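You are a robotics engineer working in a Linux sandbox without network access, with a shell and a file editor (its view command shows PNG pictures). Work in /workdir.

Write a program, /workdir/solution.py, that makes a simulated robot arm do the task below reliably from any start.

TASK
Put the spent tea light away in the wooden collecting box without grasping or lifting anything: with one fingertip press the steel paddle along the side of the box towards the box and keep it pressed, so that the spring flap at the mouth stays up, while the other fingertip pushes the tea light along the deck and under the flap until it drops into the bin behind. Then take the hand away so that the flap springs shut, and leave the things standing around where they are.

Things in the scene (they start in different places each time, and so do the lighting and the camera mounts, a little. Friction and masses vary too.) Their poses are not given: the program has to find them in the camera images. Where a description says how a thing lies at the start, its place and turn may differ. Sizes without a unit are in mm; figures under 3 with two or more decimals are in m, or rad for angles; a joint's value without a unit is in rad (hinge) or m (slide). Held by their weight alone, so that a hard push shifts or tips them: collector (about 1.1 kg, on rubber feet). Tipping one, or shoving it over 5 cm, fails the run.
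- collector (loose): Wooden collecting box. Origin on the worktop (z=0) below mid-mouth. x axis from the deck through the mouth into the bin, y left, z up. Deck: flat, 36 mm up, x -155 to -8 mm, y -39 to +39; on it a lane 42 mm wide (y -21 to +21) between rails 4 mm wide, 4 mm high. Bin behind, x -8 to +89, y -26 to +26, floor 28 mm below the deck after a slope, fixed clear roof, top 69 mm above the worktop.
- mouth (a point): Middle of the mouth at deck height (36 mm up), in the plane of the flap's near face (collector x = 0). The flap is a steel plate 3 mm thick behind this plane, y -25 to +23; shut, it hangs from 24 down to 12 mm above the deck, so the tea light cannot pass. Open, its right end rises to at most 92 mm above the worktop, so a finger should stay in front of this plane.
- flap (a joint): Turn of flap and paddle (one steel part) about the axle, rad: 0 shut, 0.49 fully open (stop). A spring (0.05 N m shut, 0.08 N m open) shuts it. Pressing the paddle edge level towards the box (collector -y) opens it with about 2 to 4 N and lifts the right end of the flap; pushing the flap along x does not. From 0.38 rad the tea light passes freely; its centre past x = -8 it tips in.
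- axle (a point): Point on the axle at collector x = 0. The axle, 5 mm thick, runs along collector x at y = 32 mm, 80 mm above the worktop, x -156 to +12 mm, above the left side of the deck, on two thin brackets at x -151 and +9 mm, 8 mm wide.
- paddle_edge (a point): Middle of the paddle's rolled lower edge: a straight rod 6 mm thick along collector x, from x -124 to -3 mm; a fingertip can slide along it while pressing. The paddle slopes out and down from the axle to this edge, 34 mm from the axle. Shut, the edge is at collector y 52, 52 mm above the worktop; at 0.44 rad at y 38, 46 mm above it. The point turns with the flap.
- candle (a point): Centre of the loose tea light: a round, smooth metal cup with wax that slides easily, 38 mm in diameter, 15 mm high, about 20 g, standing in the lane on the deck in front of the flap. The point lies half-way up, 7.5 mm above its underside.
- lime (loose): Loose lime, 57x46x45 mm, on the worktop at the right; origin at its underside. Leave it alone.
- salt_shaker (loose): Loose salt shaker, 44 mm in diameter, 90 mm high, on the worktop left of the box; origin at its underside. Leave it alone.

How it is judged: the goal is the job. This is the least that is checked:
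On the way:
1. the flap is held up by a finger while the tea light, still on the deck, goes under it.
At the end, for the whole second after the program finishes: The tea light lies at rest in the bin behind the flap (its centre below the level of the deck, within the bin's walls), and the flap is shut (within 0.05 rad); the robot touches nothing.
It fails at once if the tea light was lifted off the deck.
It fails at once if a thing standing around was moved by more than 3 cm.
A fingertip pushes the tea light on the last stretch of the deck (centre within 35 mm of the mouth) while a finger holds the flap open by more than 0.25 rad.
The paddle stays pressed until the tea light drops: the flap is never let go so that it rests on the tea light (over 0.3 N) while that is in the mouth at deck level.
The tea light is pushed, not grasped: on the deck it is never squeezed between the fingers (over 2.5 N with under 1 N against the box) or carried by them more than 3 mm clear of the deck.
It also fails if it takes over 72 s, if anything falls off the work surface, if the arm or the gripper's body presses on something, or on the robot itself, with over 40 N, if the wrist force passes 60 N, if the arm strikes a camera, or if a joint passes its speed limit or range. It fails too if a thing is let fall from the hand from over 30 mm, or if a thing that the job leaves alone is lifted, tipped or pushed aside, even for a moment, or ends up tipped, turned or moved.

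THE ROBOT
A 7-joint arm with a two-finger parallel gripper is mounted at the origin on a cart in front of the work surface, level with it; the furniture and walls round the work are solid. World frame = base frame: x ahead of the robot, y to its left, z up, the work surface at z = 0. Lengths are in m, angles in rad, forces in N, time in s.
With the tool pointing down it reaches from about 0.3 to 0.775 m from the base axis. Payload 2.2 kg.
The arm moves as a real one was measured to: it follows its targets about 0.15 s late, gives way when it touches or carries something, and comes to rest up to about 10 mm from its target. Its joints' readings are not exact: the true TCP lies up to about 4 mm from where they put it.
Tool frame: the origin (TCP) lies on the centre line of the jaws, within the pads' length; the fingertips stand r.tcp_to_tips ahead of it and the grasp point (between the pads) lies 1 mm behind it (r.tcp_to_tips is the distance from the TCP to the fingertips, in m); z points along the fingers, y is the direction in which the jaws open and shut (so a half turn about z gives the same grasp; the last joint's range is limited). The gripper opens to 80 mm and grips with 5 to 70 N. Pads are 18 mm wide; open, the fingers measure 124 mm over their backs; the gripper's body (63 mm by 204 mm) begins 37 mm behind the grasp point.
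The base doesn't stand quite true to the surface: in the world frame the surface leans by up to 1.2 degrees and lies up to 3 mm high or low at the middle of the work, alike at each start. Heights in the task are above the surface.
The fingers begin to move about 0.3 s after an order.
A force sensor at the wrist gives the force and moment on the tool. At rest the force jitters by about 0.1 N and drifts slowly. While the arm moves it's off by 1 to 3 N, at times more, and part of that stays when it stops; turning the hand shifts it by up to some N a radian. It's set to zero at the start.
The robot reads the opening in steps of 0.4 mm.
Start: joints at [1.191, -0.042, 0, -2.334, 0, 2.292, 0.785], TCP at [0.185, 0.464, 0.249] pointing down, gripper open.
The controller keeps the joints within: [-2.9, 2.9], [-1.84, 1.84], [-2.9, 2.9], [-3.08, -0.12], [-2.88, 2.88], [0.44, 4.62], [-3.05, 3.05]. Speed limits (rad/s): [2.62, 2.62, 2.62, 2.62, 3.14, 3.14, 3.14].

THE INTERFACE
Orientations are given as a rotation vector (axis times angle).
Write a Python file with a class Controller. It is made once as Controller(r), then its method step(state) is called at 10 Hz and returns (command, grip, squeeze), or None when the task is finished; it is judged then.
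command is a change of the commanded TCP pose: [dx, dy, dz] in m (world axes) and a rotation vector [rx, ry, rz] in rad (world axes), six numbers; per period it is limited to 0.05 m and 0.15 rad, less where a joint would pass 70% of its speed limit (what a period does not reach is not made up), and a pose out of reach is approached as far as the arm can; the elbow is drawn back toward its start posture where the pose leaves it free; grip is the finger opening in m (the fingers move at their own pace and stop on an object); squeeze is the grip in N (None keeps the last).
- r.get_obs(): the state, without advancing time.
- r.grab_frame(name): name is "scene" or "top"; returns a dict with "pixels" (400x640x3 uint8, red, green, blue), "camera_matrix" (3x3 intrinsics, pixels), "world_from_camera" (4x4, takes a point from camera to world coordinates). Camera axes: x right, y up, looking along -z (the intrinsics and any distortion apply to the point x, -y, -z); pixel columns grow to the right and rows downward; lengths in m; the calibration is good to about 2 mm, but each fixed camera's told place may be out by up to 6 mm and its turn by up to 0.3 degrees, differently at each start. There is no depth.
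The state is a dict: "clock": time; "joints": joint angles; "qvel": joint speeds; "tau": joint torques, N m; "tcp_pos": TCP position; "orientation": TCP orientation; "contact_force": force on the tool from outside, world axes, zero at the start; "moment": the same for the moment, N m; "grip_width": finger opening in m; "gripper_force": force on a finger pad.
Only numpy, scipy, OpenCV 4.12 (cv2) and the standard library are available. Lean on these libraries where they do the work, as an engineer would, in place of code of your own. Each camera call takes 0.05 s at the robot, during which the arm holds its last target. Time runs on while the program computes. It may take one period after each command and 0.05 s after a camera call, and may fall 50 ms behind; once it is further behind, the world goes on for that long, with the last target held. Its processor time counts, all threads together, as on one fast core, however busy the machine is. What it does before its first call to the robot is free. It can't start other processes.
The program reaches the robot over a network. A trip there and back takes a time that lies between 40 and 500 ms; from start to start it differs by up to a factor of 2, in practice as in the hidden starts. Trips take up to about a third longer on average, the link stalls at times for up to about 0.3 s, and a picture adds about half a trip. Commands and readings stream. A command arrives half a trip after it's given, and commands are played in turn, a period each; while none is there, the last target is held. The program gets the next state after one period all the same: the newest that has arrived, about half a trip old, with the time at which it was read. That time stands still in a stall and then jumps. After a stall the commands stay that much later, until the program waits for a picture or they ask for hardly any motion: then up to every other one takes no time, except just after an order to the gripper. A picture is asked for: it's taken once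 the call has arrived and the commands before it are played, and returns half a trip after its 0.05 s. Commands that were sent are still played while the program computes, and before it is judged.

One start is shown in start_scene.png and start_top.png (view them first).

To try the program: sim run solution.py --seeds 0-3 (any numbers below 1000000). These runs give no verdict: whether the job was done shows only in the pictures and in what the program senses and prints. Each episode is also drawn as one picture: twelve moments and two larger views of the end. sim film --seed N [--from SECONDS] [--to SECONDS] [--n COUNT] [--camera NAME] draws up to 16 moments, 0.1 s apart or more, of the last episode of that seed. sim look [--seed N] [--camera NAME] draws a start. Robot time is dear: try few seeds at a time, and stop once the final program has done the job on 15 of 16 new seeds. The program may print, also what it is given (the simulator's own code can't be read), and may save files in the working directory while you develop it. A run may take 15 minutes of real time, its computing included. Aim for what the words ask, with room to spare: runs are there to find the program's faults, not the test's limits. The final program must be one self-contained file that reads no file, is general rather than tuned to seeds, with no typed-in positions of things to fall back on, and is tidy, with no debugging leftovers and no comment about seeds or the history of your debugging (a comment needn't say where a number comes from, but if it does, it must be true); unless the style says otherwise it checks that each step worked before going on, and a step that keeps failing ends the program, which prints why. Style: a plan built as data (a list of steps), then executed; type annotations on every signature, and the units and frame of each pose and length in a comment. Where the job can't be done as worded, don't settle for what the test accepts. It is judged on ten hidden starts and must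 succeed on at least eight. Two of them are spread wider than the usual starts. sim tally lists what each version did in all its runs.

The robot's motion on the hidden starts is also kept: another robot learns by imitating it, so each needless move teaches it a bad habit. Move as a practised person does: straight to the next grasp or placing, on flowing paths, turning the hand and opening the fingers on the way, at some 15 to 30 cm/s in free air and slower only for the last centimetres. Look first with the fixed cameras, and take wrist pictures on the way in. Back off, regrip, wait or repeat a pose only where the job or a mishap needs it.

View /workdir/start_scene.png

View /workdir/start_top.png

```bash
cd /workdir; ls -la; sim --help; nproc; python3 -c "import cv2,scipy,numpy;print(cv2.__version__,scipy.__version__,numpy.__version__)"
```

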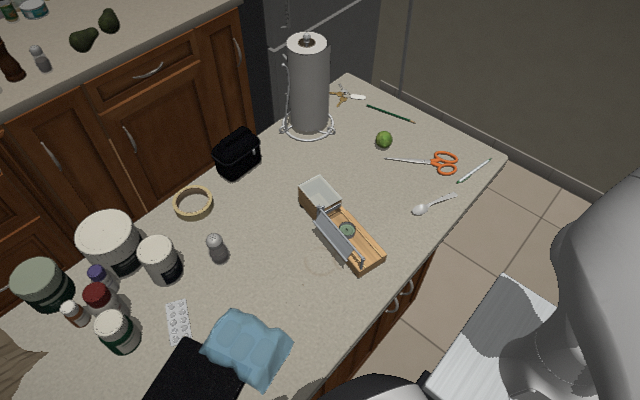

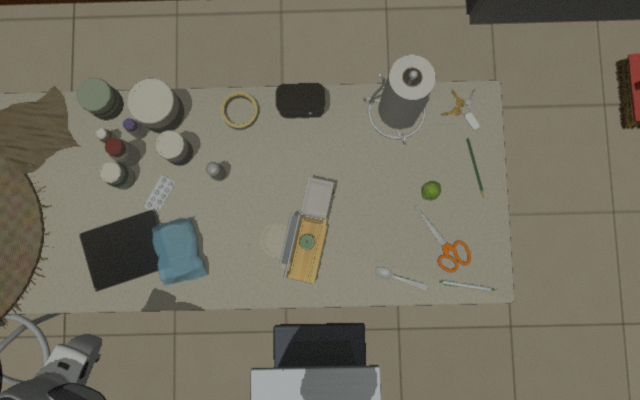

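```text
total 756
drwxr-xr-x  3 agent agent   4096 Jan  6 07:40 .
drwxr-xr-x 23 root  root    4096 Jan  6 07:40 ..
drwxr-xr-x  2 agent agent   4096 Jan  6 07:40 pics
-rw-r--r--  1 agent agent 397992 Jan  1  1970 start_scene.png
-rw-r--r--  1 agent agent 358420 Jan  1  1970 start_top.png
usage: sim [-h] {run,look,film,tally} ...

positional arguments:
  {run,look,film,tally}

options:
  -h, --help            show this help message and exit
4
4.12.0 1.16.1 2.3.5
```

```bash
cd /workdir; sim run --help; sim look --help; sim film --help; ls pics; python3 -c "
import cv2
a=cv2.imread('start_scene.png')[160:290,270:410];b=cv2.imread('start_top.png')[165:295,240:380]
cv2.imwrite('z.png',cv2.hconcat([cv2.resize(x,None,fx=6,fy=6,interpolation=cv2.INTER_CUBIC) for x in (a,b)]))"
```

View /workdir/z.png

```text
usage: sim run [-h] [--seeds SEEDS] [--film] program

positional arguments:
  program

options:
  -h, --help     show this help message and exit
  --seeds SEEDS
  --film
usage: sim look [-h] [--seed SEED] [--camera CAMERA]

options:
  -h, --help       show this help message and exit
  --seed SEED
  --camera CAMERA
usage: sim film [-h] [--seed SEED] [--from START] [--to STOP] [--n N]
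                [--camera CAMERA]

options:
  -h, --help       show this help message and exit
  --seed SEED
  --from START
  --to STOP
  --n N
  --camera CAMERA
```

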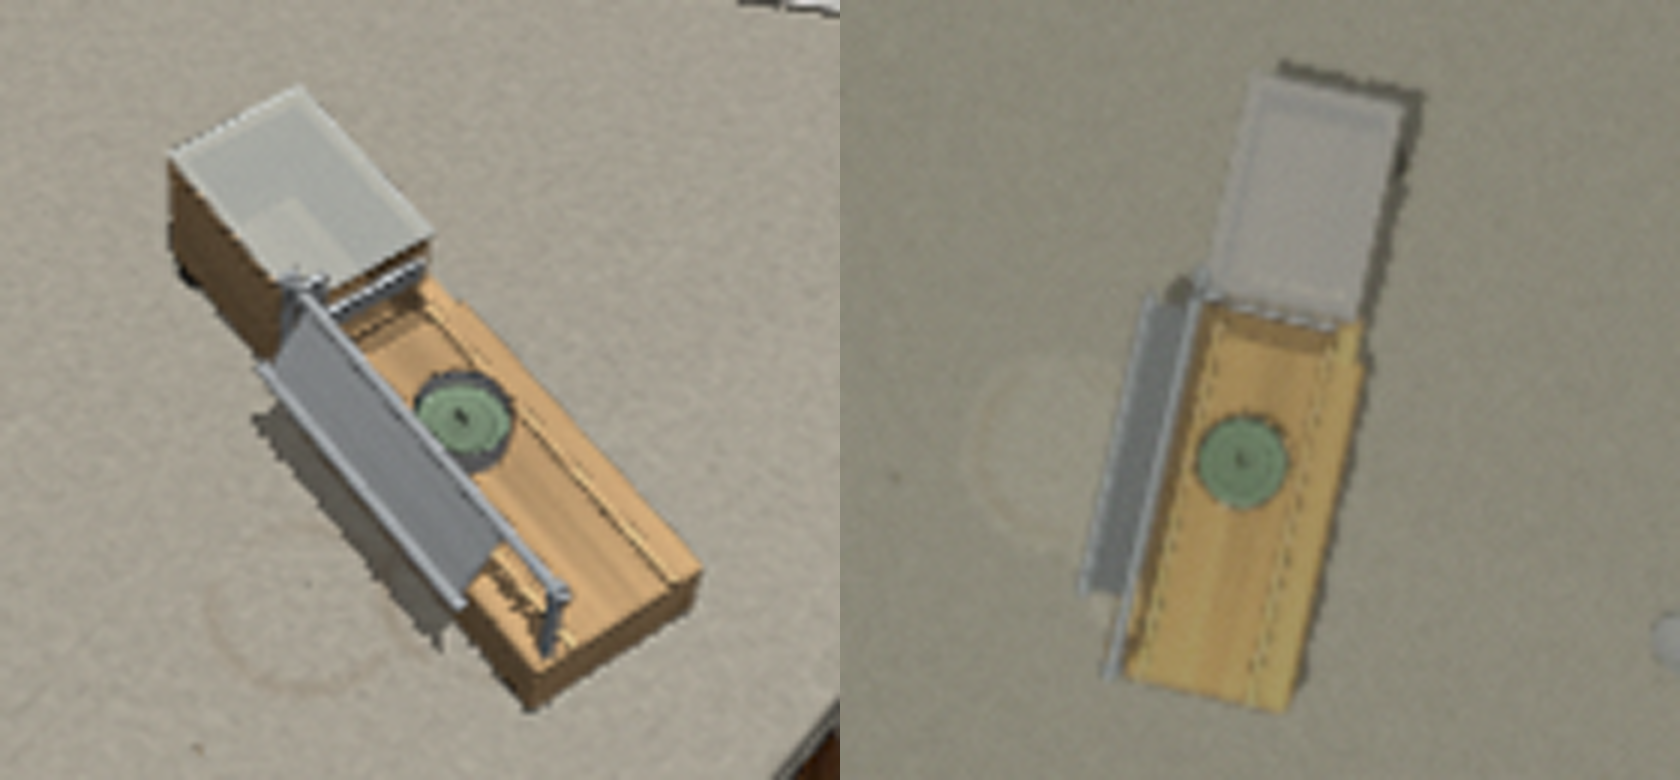

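```bash
cd /workdir; mkdir -p data dev; cat > dev/grab.py <<'E'
import numpy as np, pickle, glob, time
class Controller:
    def __init__(s, r):
        s.r=r
    def step(s, st):
        r=s.r
        d={n:r.grab_frame(n) for n in ("scene","top")}
        d['st']=st
        n=time.time_ns()
        pickle.dump(d,open(f'/workdir/data/f{n}.pkl','wb'))
        print(n, r.tcp_to_tips, st['clock'], r.get_obs()['clock'], d['top']['world_from_camera'][:3,3], d['scene']['world_from_camera'][:3,3])
        return None
E
time sim run dev/grab.py --seeds 0-11; ls data pics
```

```text
seed 0: ran (2.18 s)
  peaks (forces smoothed over 0.04 s; joint_speed as a share of its limit): {'wrist_N': 0.03, 'joint_speed': 0.0}
  printed:
    1799221377762674855 0.008 0.0 0.7583 [ 0.40346719 -0.00287648  1.38141618] [0.14401301 0.46089401 0.80879782]
seed 1: ran (2.09 s)
  peaks (forces smoothed over 0.04 s; joint_speed as a share of its limit): {'wrist_N': 0.03, 'joint_speed': 0.0}
  printed:
    1799221377582346955 0.008 0.0 0.6833 [ 0.40330517 -0.01355603  1.37690356] [0.16014564 0.47927197 0.8117338 ]
seed 2: ran (2.05 s)
  peaks (forces smoothed over 0.04 s; joint_speed as a share of its limit): {'wrist_N': 0.03, 'joint_speed': 0.0}
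  printed:
    1799221378525402389 0.008 0.0 0.6417 [ 0.38918223 -0.0211512   1.40556281] [0.13923055 0.46057303 0.81732437]
seed 3: ran (2.0 s)
  peaks (forces smoothed over 0.04 s; joint_speed as a share of its limit): {'wrist_N': 0.03, 'joint_speed': 0.0}
  printed:
    1799221377604483514 0.008 0.0 0.6 [ 0.40450089 -0.0215651   1.4006885 ] [0.14872391 0.47223851 0.82174775]
seed 4: ran (2.13 s)
  peaks (forces smoothed over 0.04 s; joint_speed as a share of its limit): {'wrist_N': 0.03, 'joint_speed': 0.0}
  printed:
    1799221383298409475 0.008 0.0 0.7 [ 0.40554177 -0.01534099  1.37352729] [0.15505385 0.48301987 0.83333014]
seed 5: ran (1.96 s)
  peaks (forces smoothed over 0.04 s; joint_speed as a share of its limit): {'wrist_N': 0.03, 'joint_speed': 0.0}
  printed:
    1799221382703219860 0.008 0.0 0.5667 [ 0.37955138 -0.01522968  1.40318188] [0.15089725 0.48855048 0.8102273 ]
seed 6: ran (1.95 s)
  peaks (forces smoothed over 0.04 s; joint_speed as a share of its limit): {'wrist_N': 0.03, 'joint_speed': 0.0}
  printed:
    1799221383058804039 0.008 0.0 0.5583 [ 0.38731869 -0.03395561  1.40414078] [0.16138918 0.48870408 0.83445635]
seed 7: ran (2.38 s)
  peaks (forces smoothed over 0.04 s; joint_speed as a share of its limit): {'wrist_N': 0.03, 'joint_speed': 0.0}
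  printed:
    1799221383931838547 0.008 0.0 0.9167 [ 0.40466987 -0.00462242  1.37366507] [0.13012564 0.4675701  0.80557696]
seed 8: ran (1.98 s)
  peaks (forces smoothed over 0.04 s; joint_speed as a share of its limit): {'wrist_N': 0.03, 'joint_speed': 0.0}
  printed:
    1799221387904319460 0.008 0.0 0.5833 [ 0.37853483 -0.00875638  1.39503917] [0.12886563 0.48030628 0.82879399]
seed 9: ran (2.32 s)
  peaks (forces smoothed over 0.04 s; joint_speed as a share of its limit): {'wrist_N': 0.03, 'joint_speed': 0.0}
  printed:
    1799221389453453728 0.008 0.0 0.8417 [ 0.37719086 -0.02001282  1.40038358] [0.14054228 0.49306864 0.80940256]
seed 10: ran (2.17 s)
  peaks (forces smoothed over 0.04 s; joint_speed as a share of its limit): {'wrist_N': 0.03, 'joint_speed': 0.0}
  printed:
    1799221387425860789 0.008 0.0 0.7417 [ 0.39211045 -0.01896228  1.40710485] [0.13086488 0.48205192 0.80754798]
seed 11: ran (2.14 s)
  peaks (forces smoothed over 0.04 s; joint_speed as a share of its limit): {'wrist_N': 0.03, 'joint_speed': 0.0}
  printed:
    1799221389338182935 0.008 0.0 0.7083 [ 0.38086293 -0.01663717  1.3745186 ] [0.13102999 0.48458127 0.82959837]
12 run
data:
f1799221377582346955.pkl
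f1799221377604483514.pkl
f1799221377762674855.pkl
f1799221378525402389.pkl
f1799221382703219860.pkl
f1799221383058804039.pkl
f1799221383298409475.pkl
f1799221383931838547.pkl
f1799221387425860789.pkl
f1799221387904319460.pkl
f1799221389338182935.pkl
f1799221389453453728.pkl

pics:

real	0m18.702s
user	0m0.017s
sys	0m0.016s
```

```bash
cd /workdir/data; i=0; for n in 1799221377762674855 1799221377582346955 1799221378525402389 1799221377604483514 1799221383298409475 1799221382703219860 1799221383058804039 1799221383931838547 1799221387904319460 1799221389453453728 1799221387425860789 1799221389338182935; do mv f$n.pkl s$i.pkl; i=$((i+1)); done; cd ..; python3 -c "
import pickle,cv2,numpy as np
D=[pickle.load(open(f'data/s{i}.pkl','rb')) for i in range(12)]
np.set_printoptions(precision=4,suppress=True)
print(D[0]['st'])
for n in ('top','scene'):
  print({k:v for k,v in D[0][n].items() if k!='pixels'})
  ims=[d[n]['pixels'][:,:,::-1] for d in D]
  cv2.imwrite(f'm_{n}.png',np.vstack([np.hstack(ims[i:i+3]) for i in range(0,12,3)]))
"; ls . pics
```

View /workdir/m_top.png

View /workdir/m_scene.png

```text
{'clock': 0.0, 'joints': array([ 1.1909, -0.0426,  0.0001, -2.3373, -0.    ,  2.2922,  0.7854]), 'qvel': array([-0.0033, -0.0014, -0.003 , -0.0003,  0.0015,  0.005 ,  0.0003]), 'tau': array([  0.3332, -27.1537,   0.3084,  21.2744,   0.4656,   2.4491,
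         0.0402]), 'tcp_pos': array([0.1849, 0.4632, 0.2483]), 'orientation': array([ 2.5997,  1.7613, -0.0032]), 'contact_force': array([0., 0., 0.]), 'moment': array([-0.0016, -0.001 , -0.0024]), 'gripper_force': 0.0, 'grip_width': 0.080514}
{'camera_matrix': array([[552.2613,   0.    , 317.7268],
       [  0.    , 552.2613, 199.1945],
       [  0.    ,   0.    ,   1.    ]]), 'world_from_camera': array([[ 0.0027,  0.9937, -0.1123,  0.4035],
       [-1.    ,  0.0026, -0.001 , -0.0029],
       [-0.0007,  0.1123,  0.9937,  1.3814],
       [ 0.    ,  0.    ,  0.    ,  1.    ]])}
{'camera_matrix': array([[427.8192,   0.    , 319.2331],
       [  0.    , 427.8192, 198.3622],
       [  0.    ,   0.    ,   1.    ]]), 'world_from_camera': array([[-0.8168,  0.4261, -0.3889,  0.144 ],
       [-0.5761, -0.637 ,  0.5122,  0.4609],
       [-0.0295,  0.6424,  0.7658,  0.8088],
       [ 0.    ,  0.    ,  0.    ,  1.    ]])}
.:
data
dev
m_scene.png
m_top.png
pics
start_scene.png
start_top.png
z.png

pics:
```

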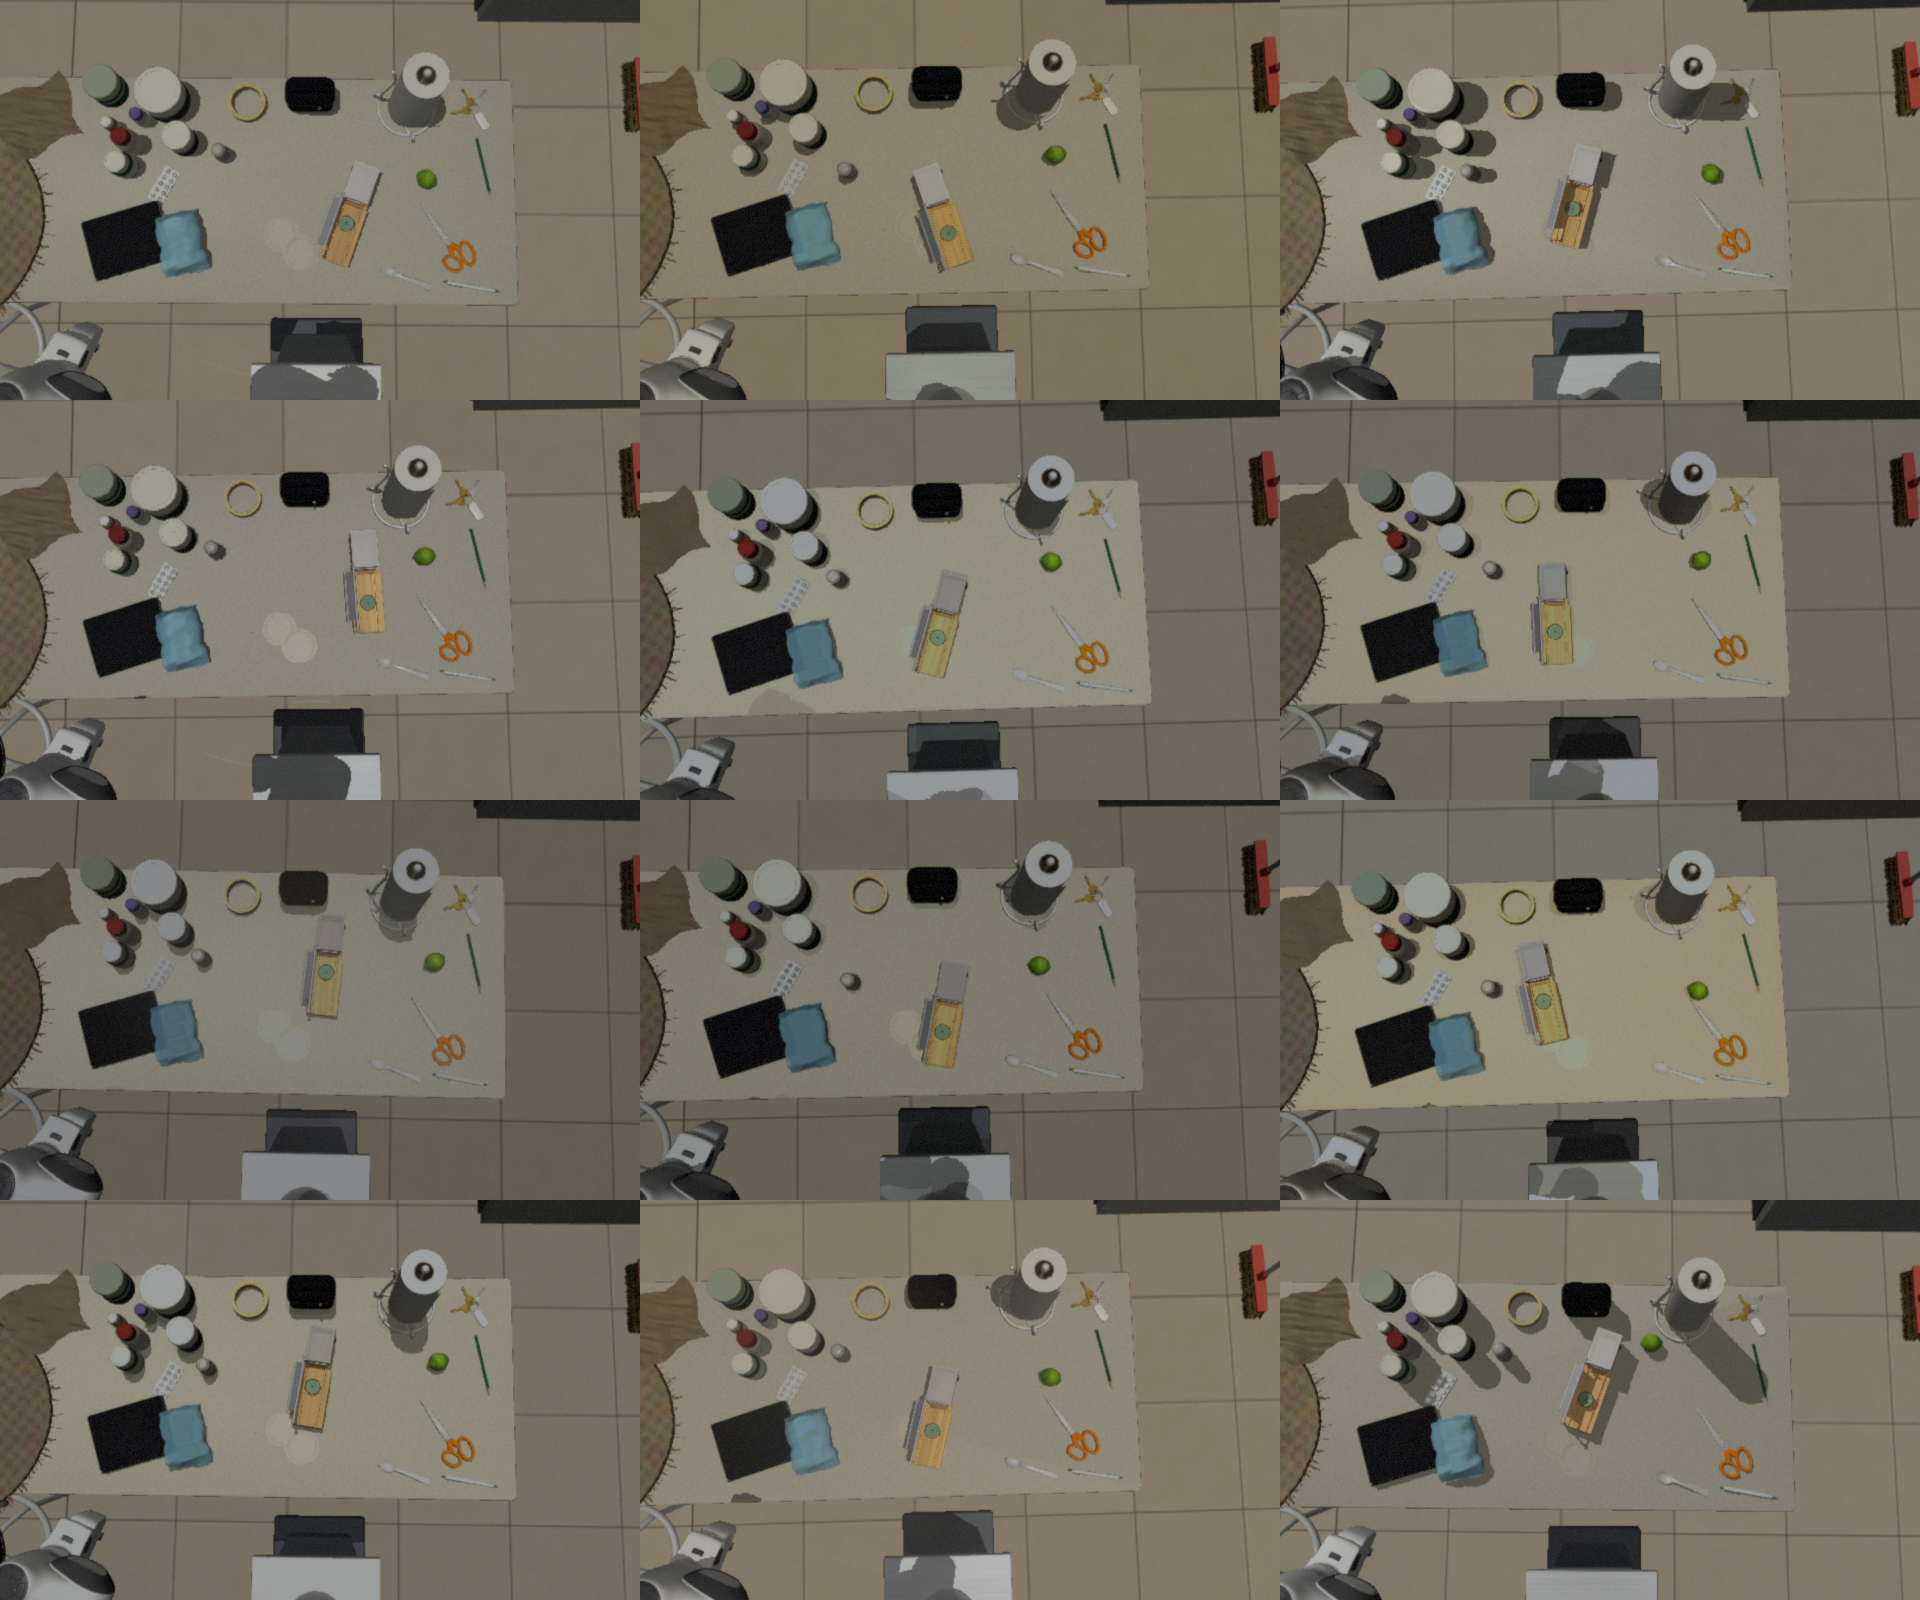

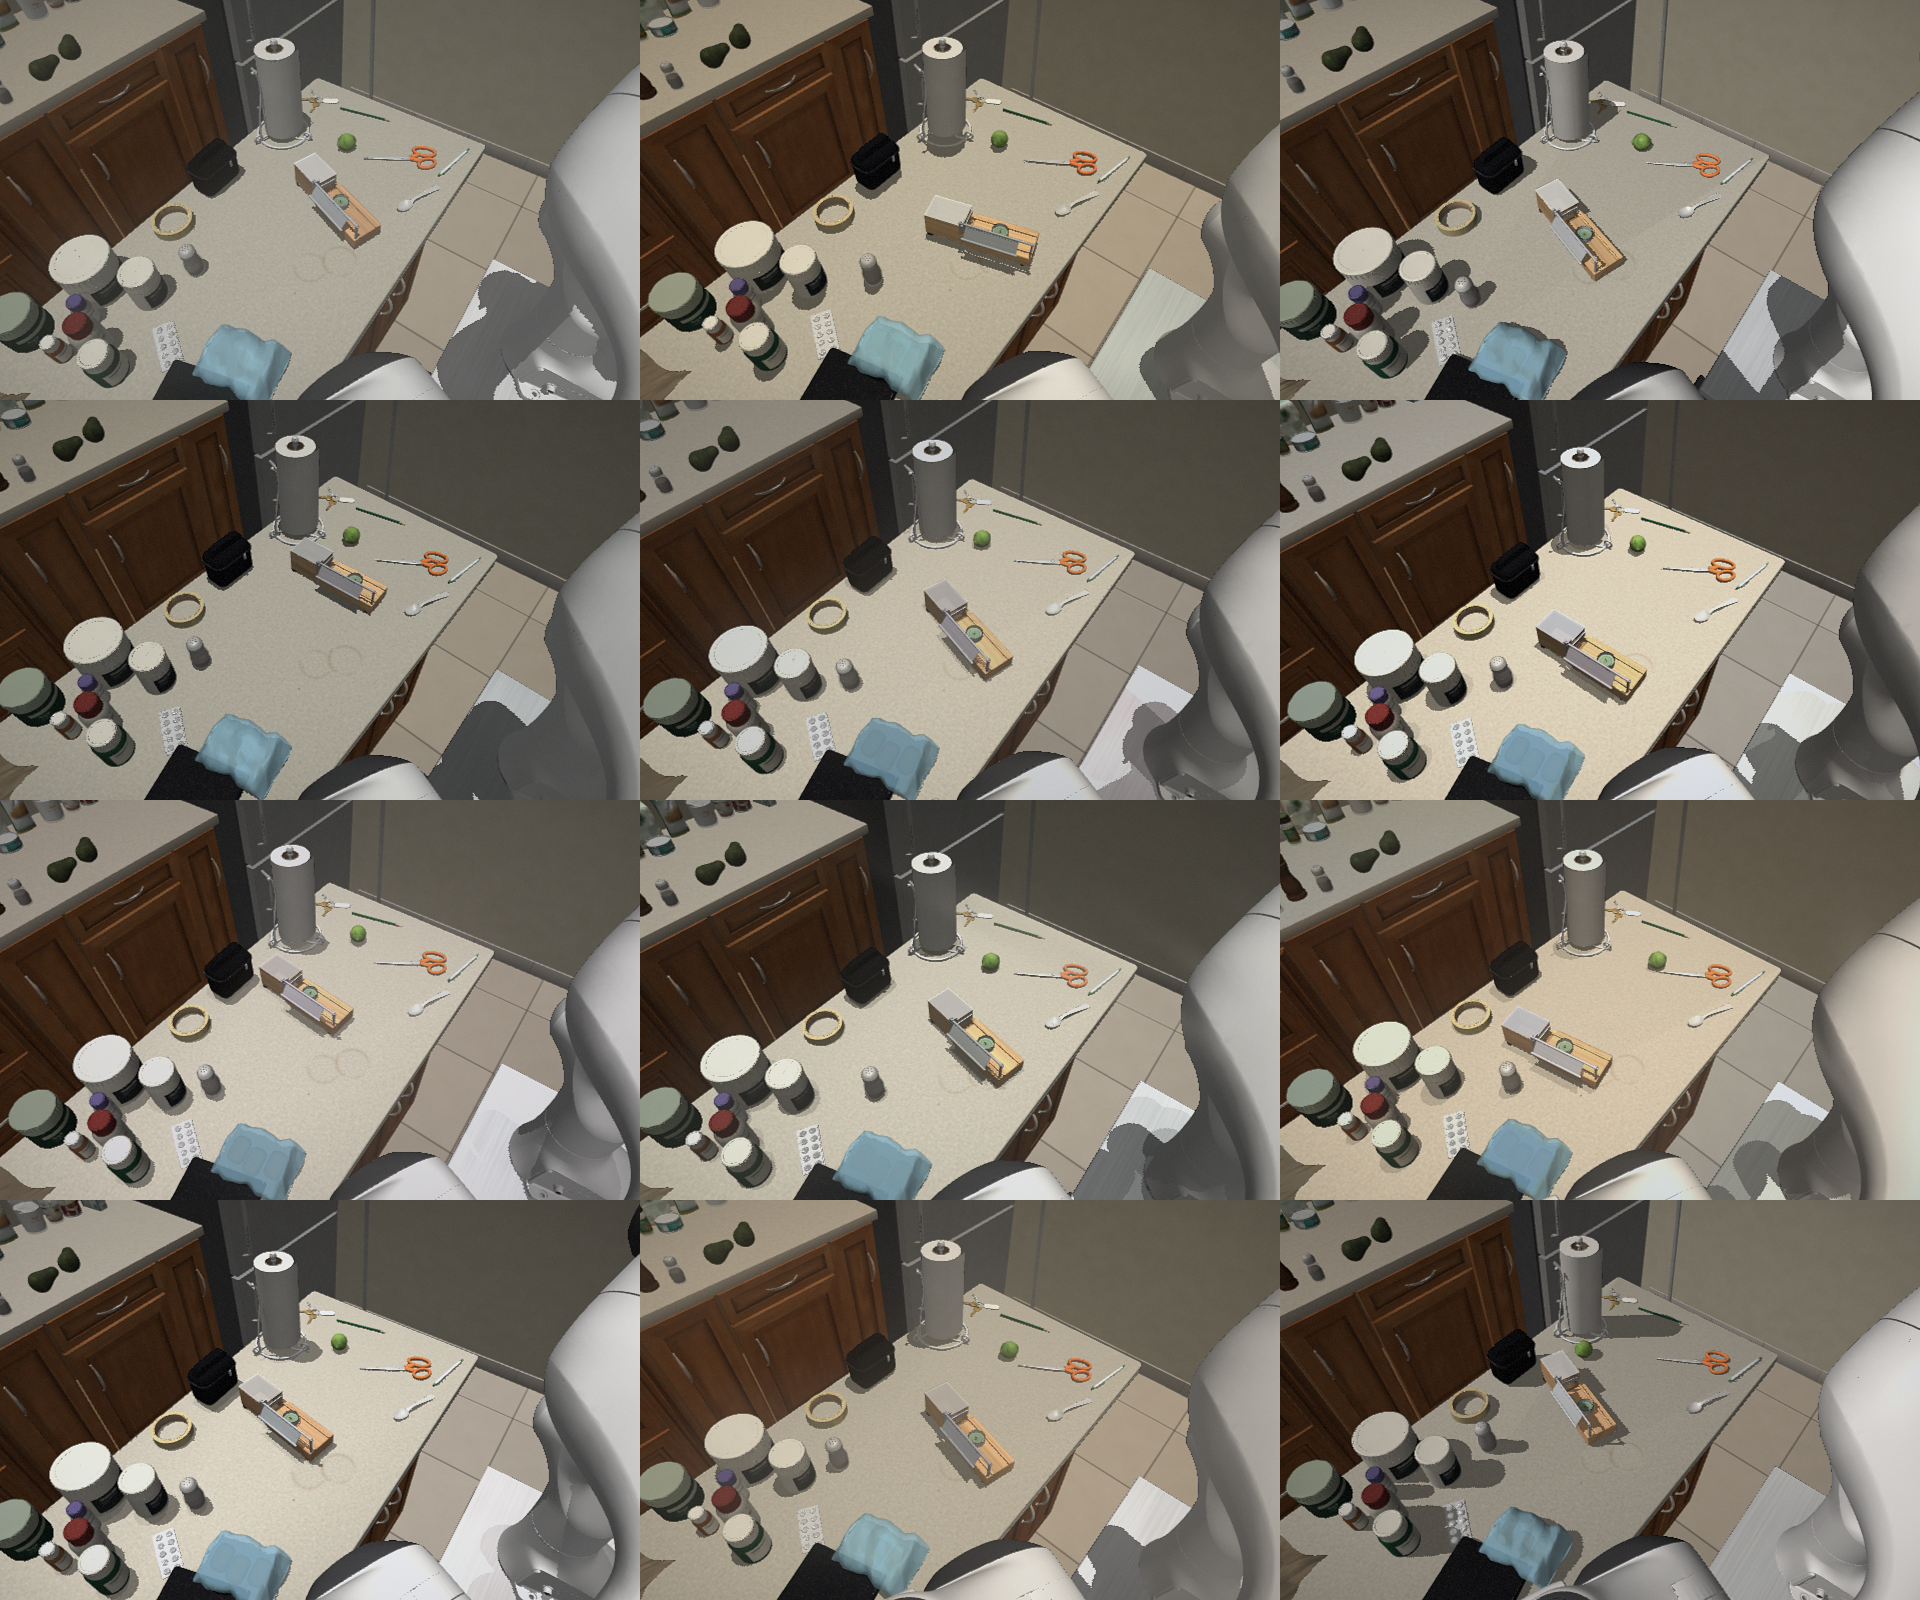

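```bash
cd /workdir; cat > dev/c.py <<'E'
import pickle,cv2,numpy as np
np.set_printoptions(precision=4,suppress=True,linewidth=160)
def load(i): return pickle.load(open(f'/workdir/data/s{i}.pkl','rb'))
def proj(f,P):
    T=f['world_from_camera'];K=f['camera_matrix']
    c=(np.asarray(P)-T[:3,3])@T[:3,:3]*[1,-1,-1]
    return c[...,:2]/c[...,2:]*[K[0,0],K[1,1]]+K[:2,2]
def back(f,uv,z):
    T=f['world_from_camera'];K=f['camera_matrix']
    d=T[:3,:3]@(np.linalg.solve(K,[uv[0],uv[1],1])*[1,-1,-1])
    return T[:3,3]+d*(z-T[2,3])/d[2]
def crop(f,P,h,s):
    u,v=proj(f,P); M=np.array([[s,0,s*(h-u)],[0,s,s*(h-v)]])
    return cv2.warpAffine(f['pixels'][:,:,::-1].copy(),M,(2*h*s,2*h*s),flags=cv2.INTER_CUBIC),M
E
python3 -c "
import sys;sys.path.insert(0,'dev')
from c import *
cs={0:(346,222),1:(308,232),2:(294,208),3:(368,202),8:(263,200),11:(306,198),5:(275,231),6:(326,172)}
A=[];B=[]
for i,uv in cs.items():
  d=load(i);P=back(d['top'],uv,0.05)+[0.02,0,0]
  A.append(crop(d['top'],P,62,4)[0]);B.append(crop(d['scene'],P,62,4)[0])
cv2.imwrite('z.png',np.vstack([np.hstack(A[:4]),np.hstack(B[:4]),np.hstack(A[4:]),np.hstack(B[4:])]))
"
```

View /workdir/z.png

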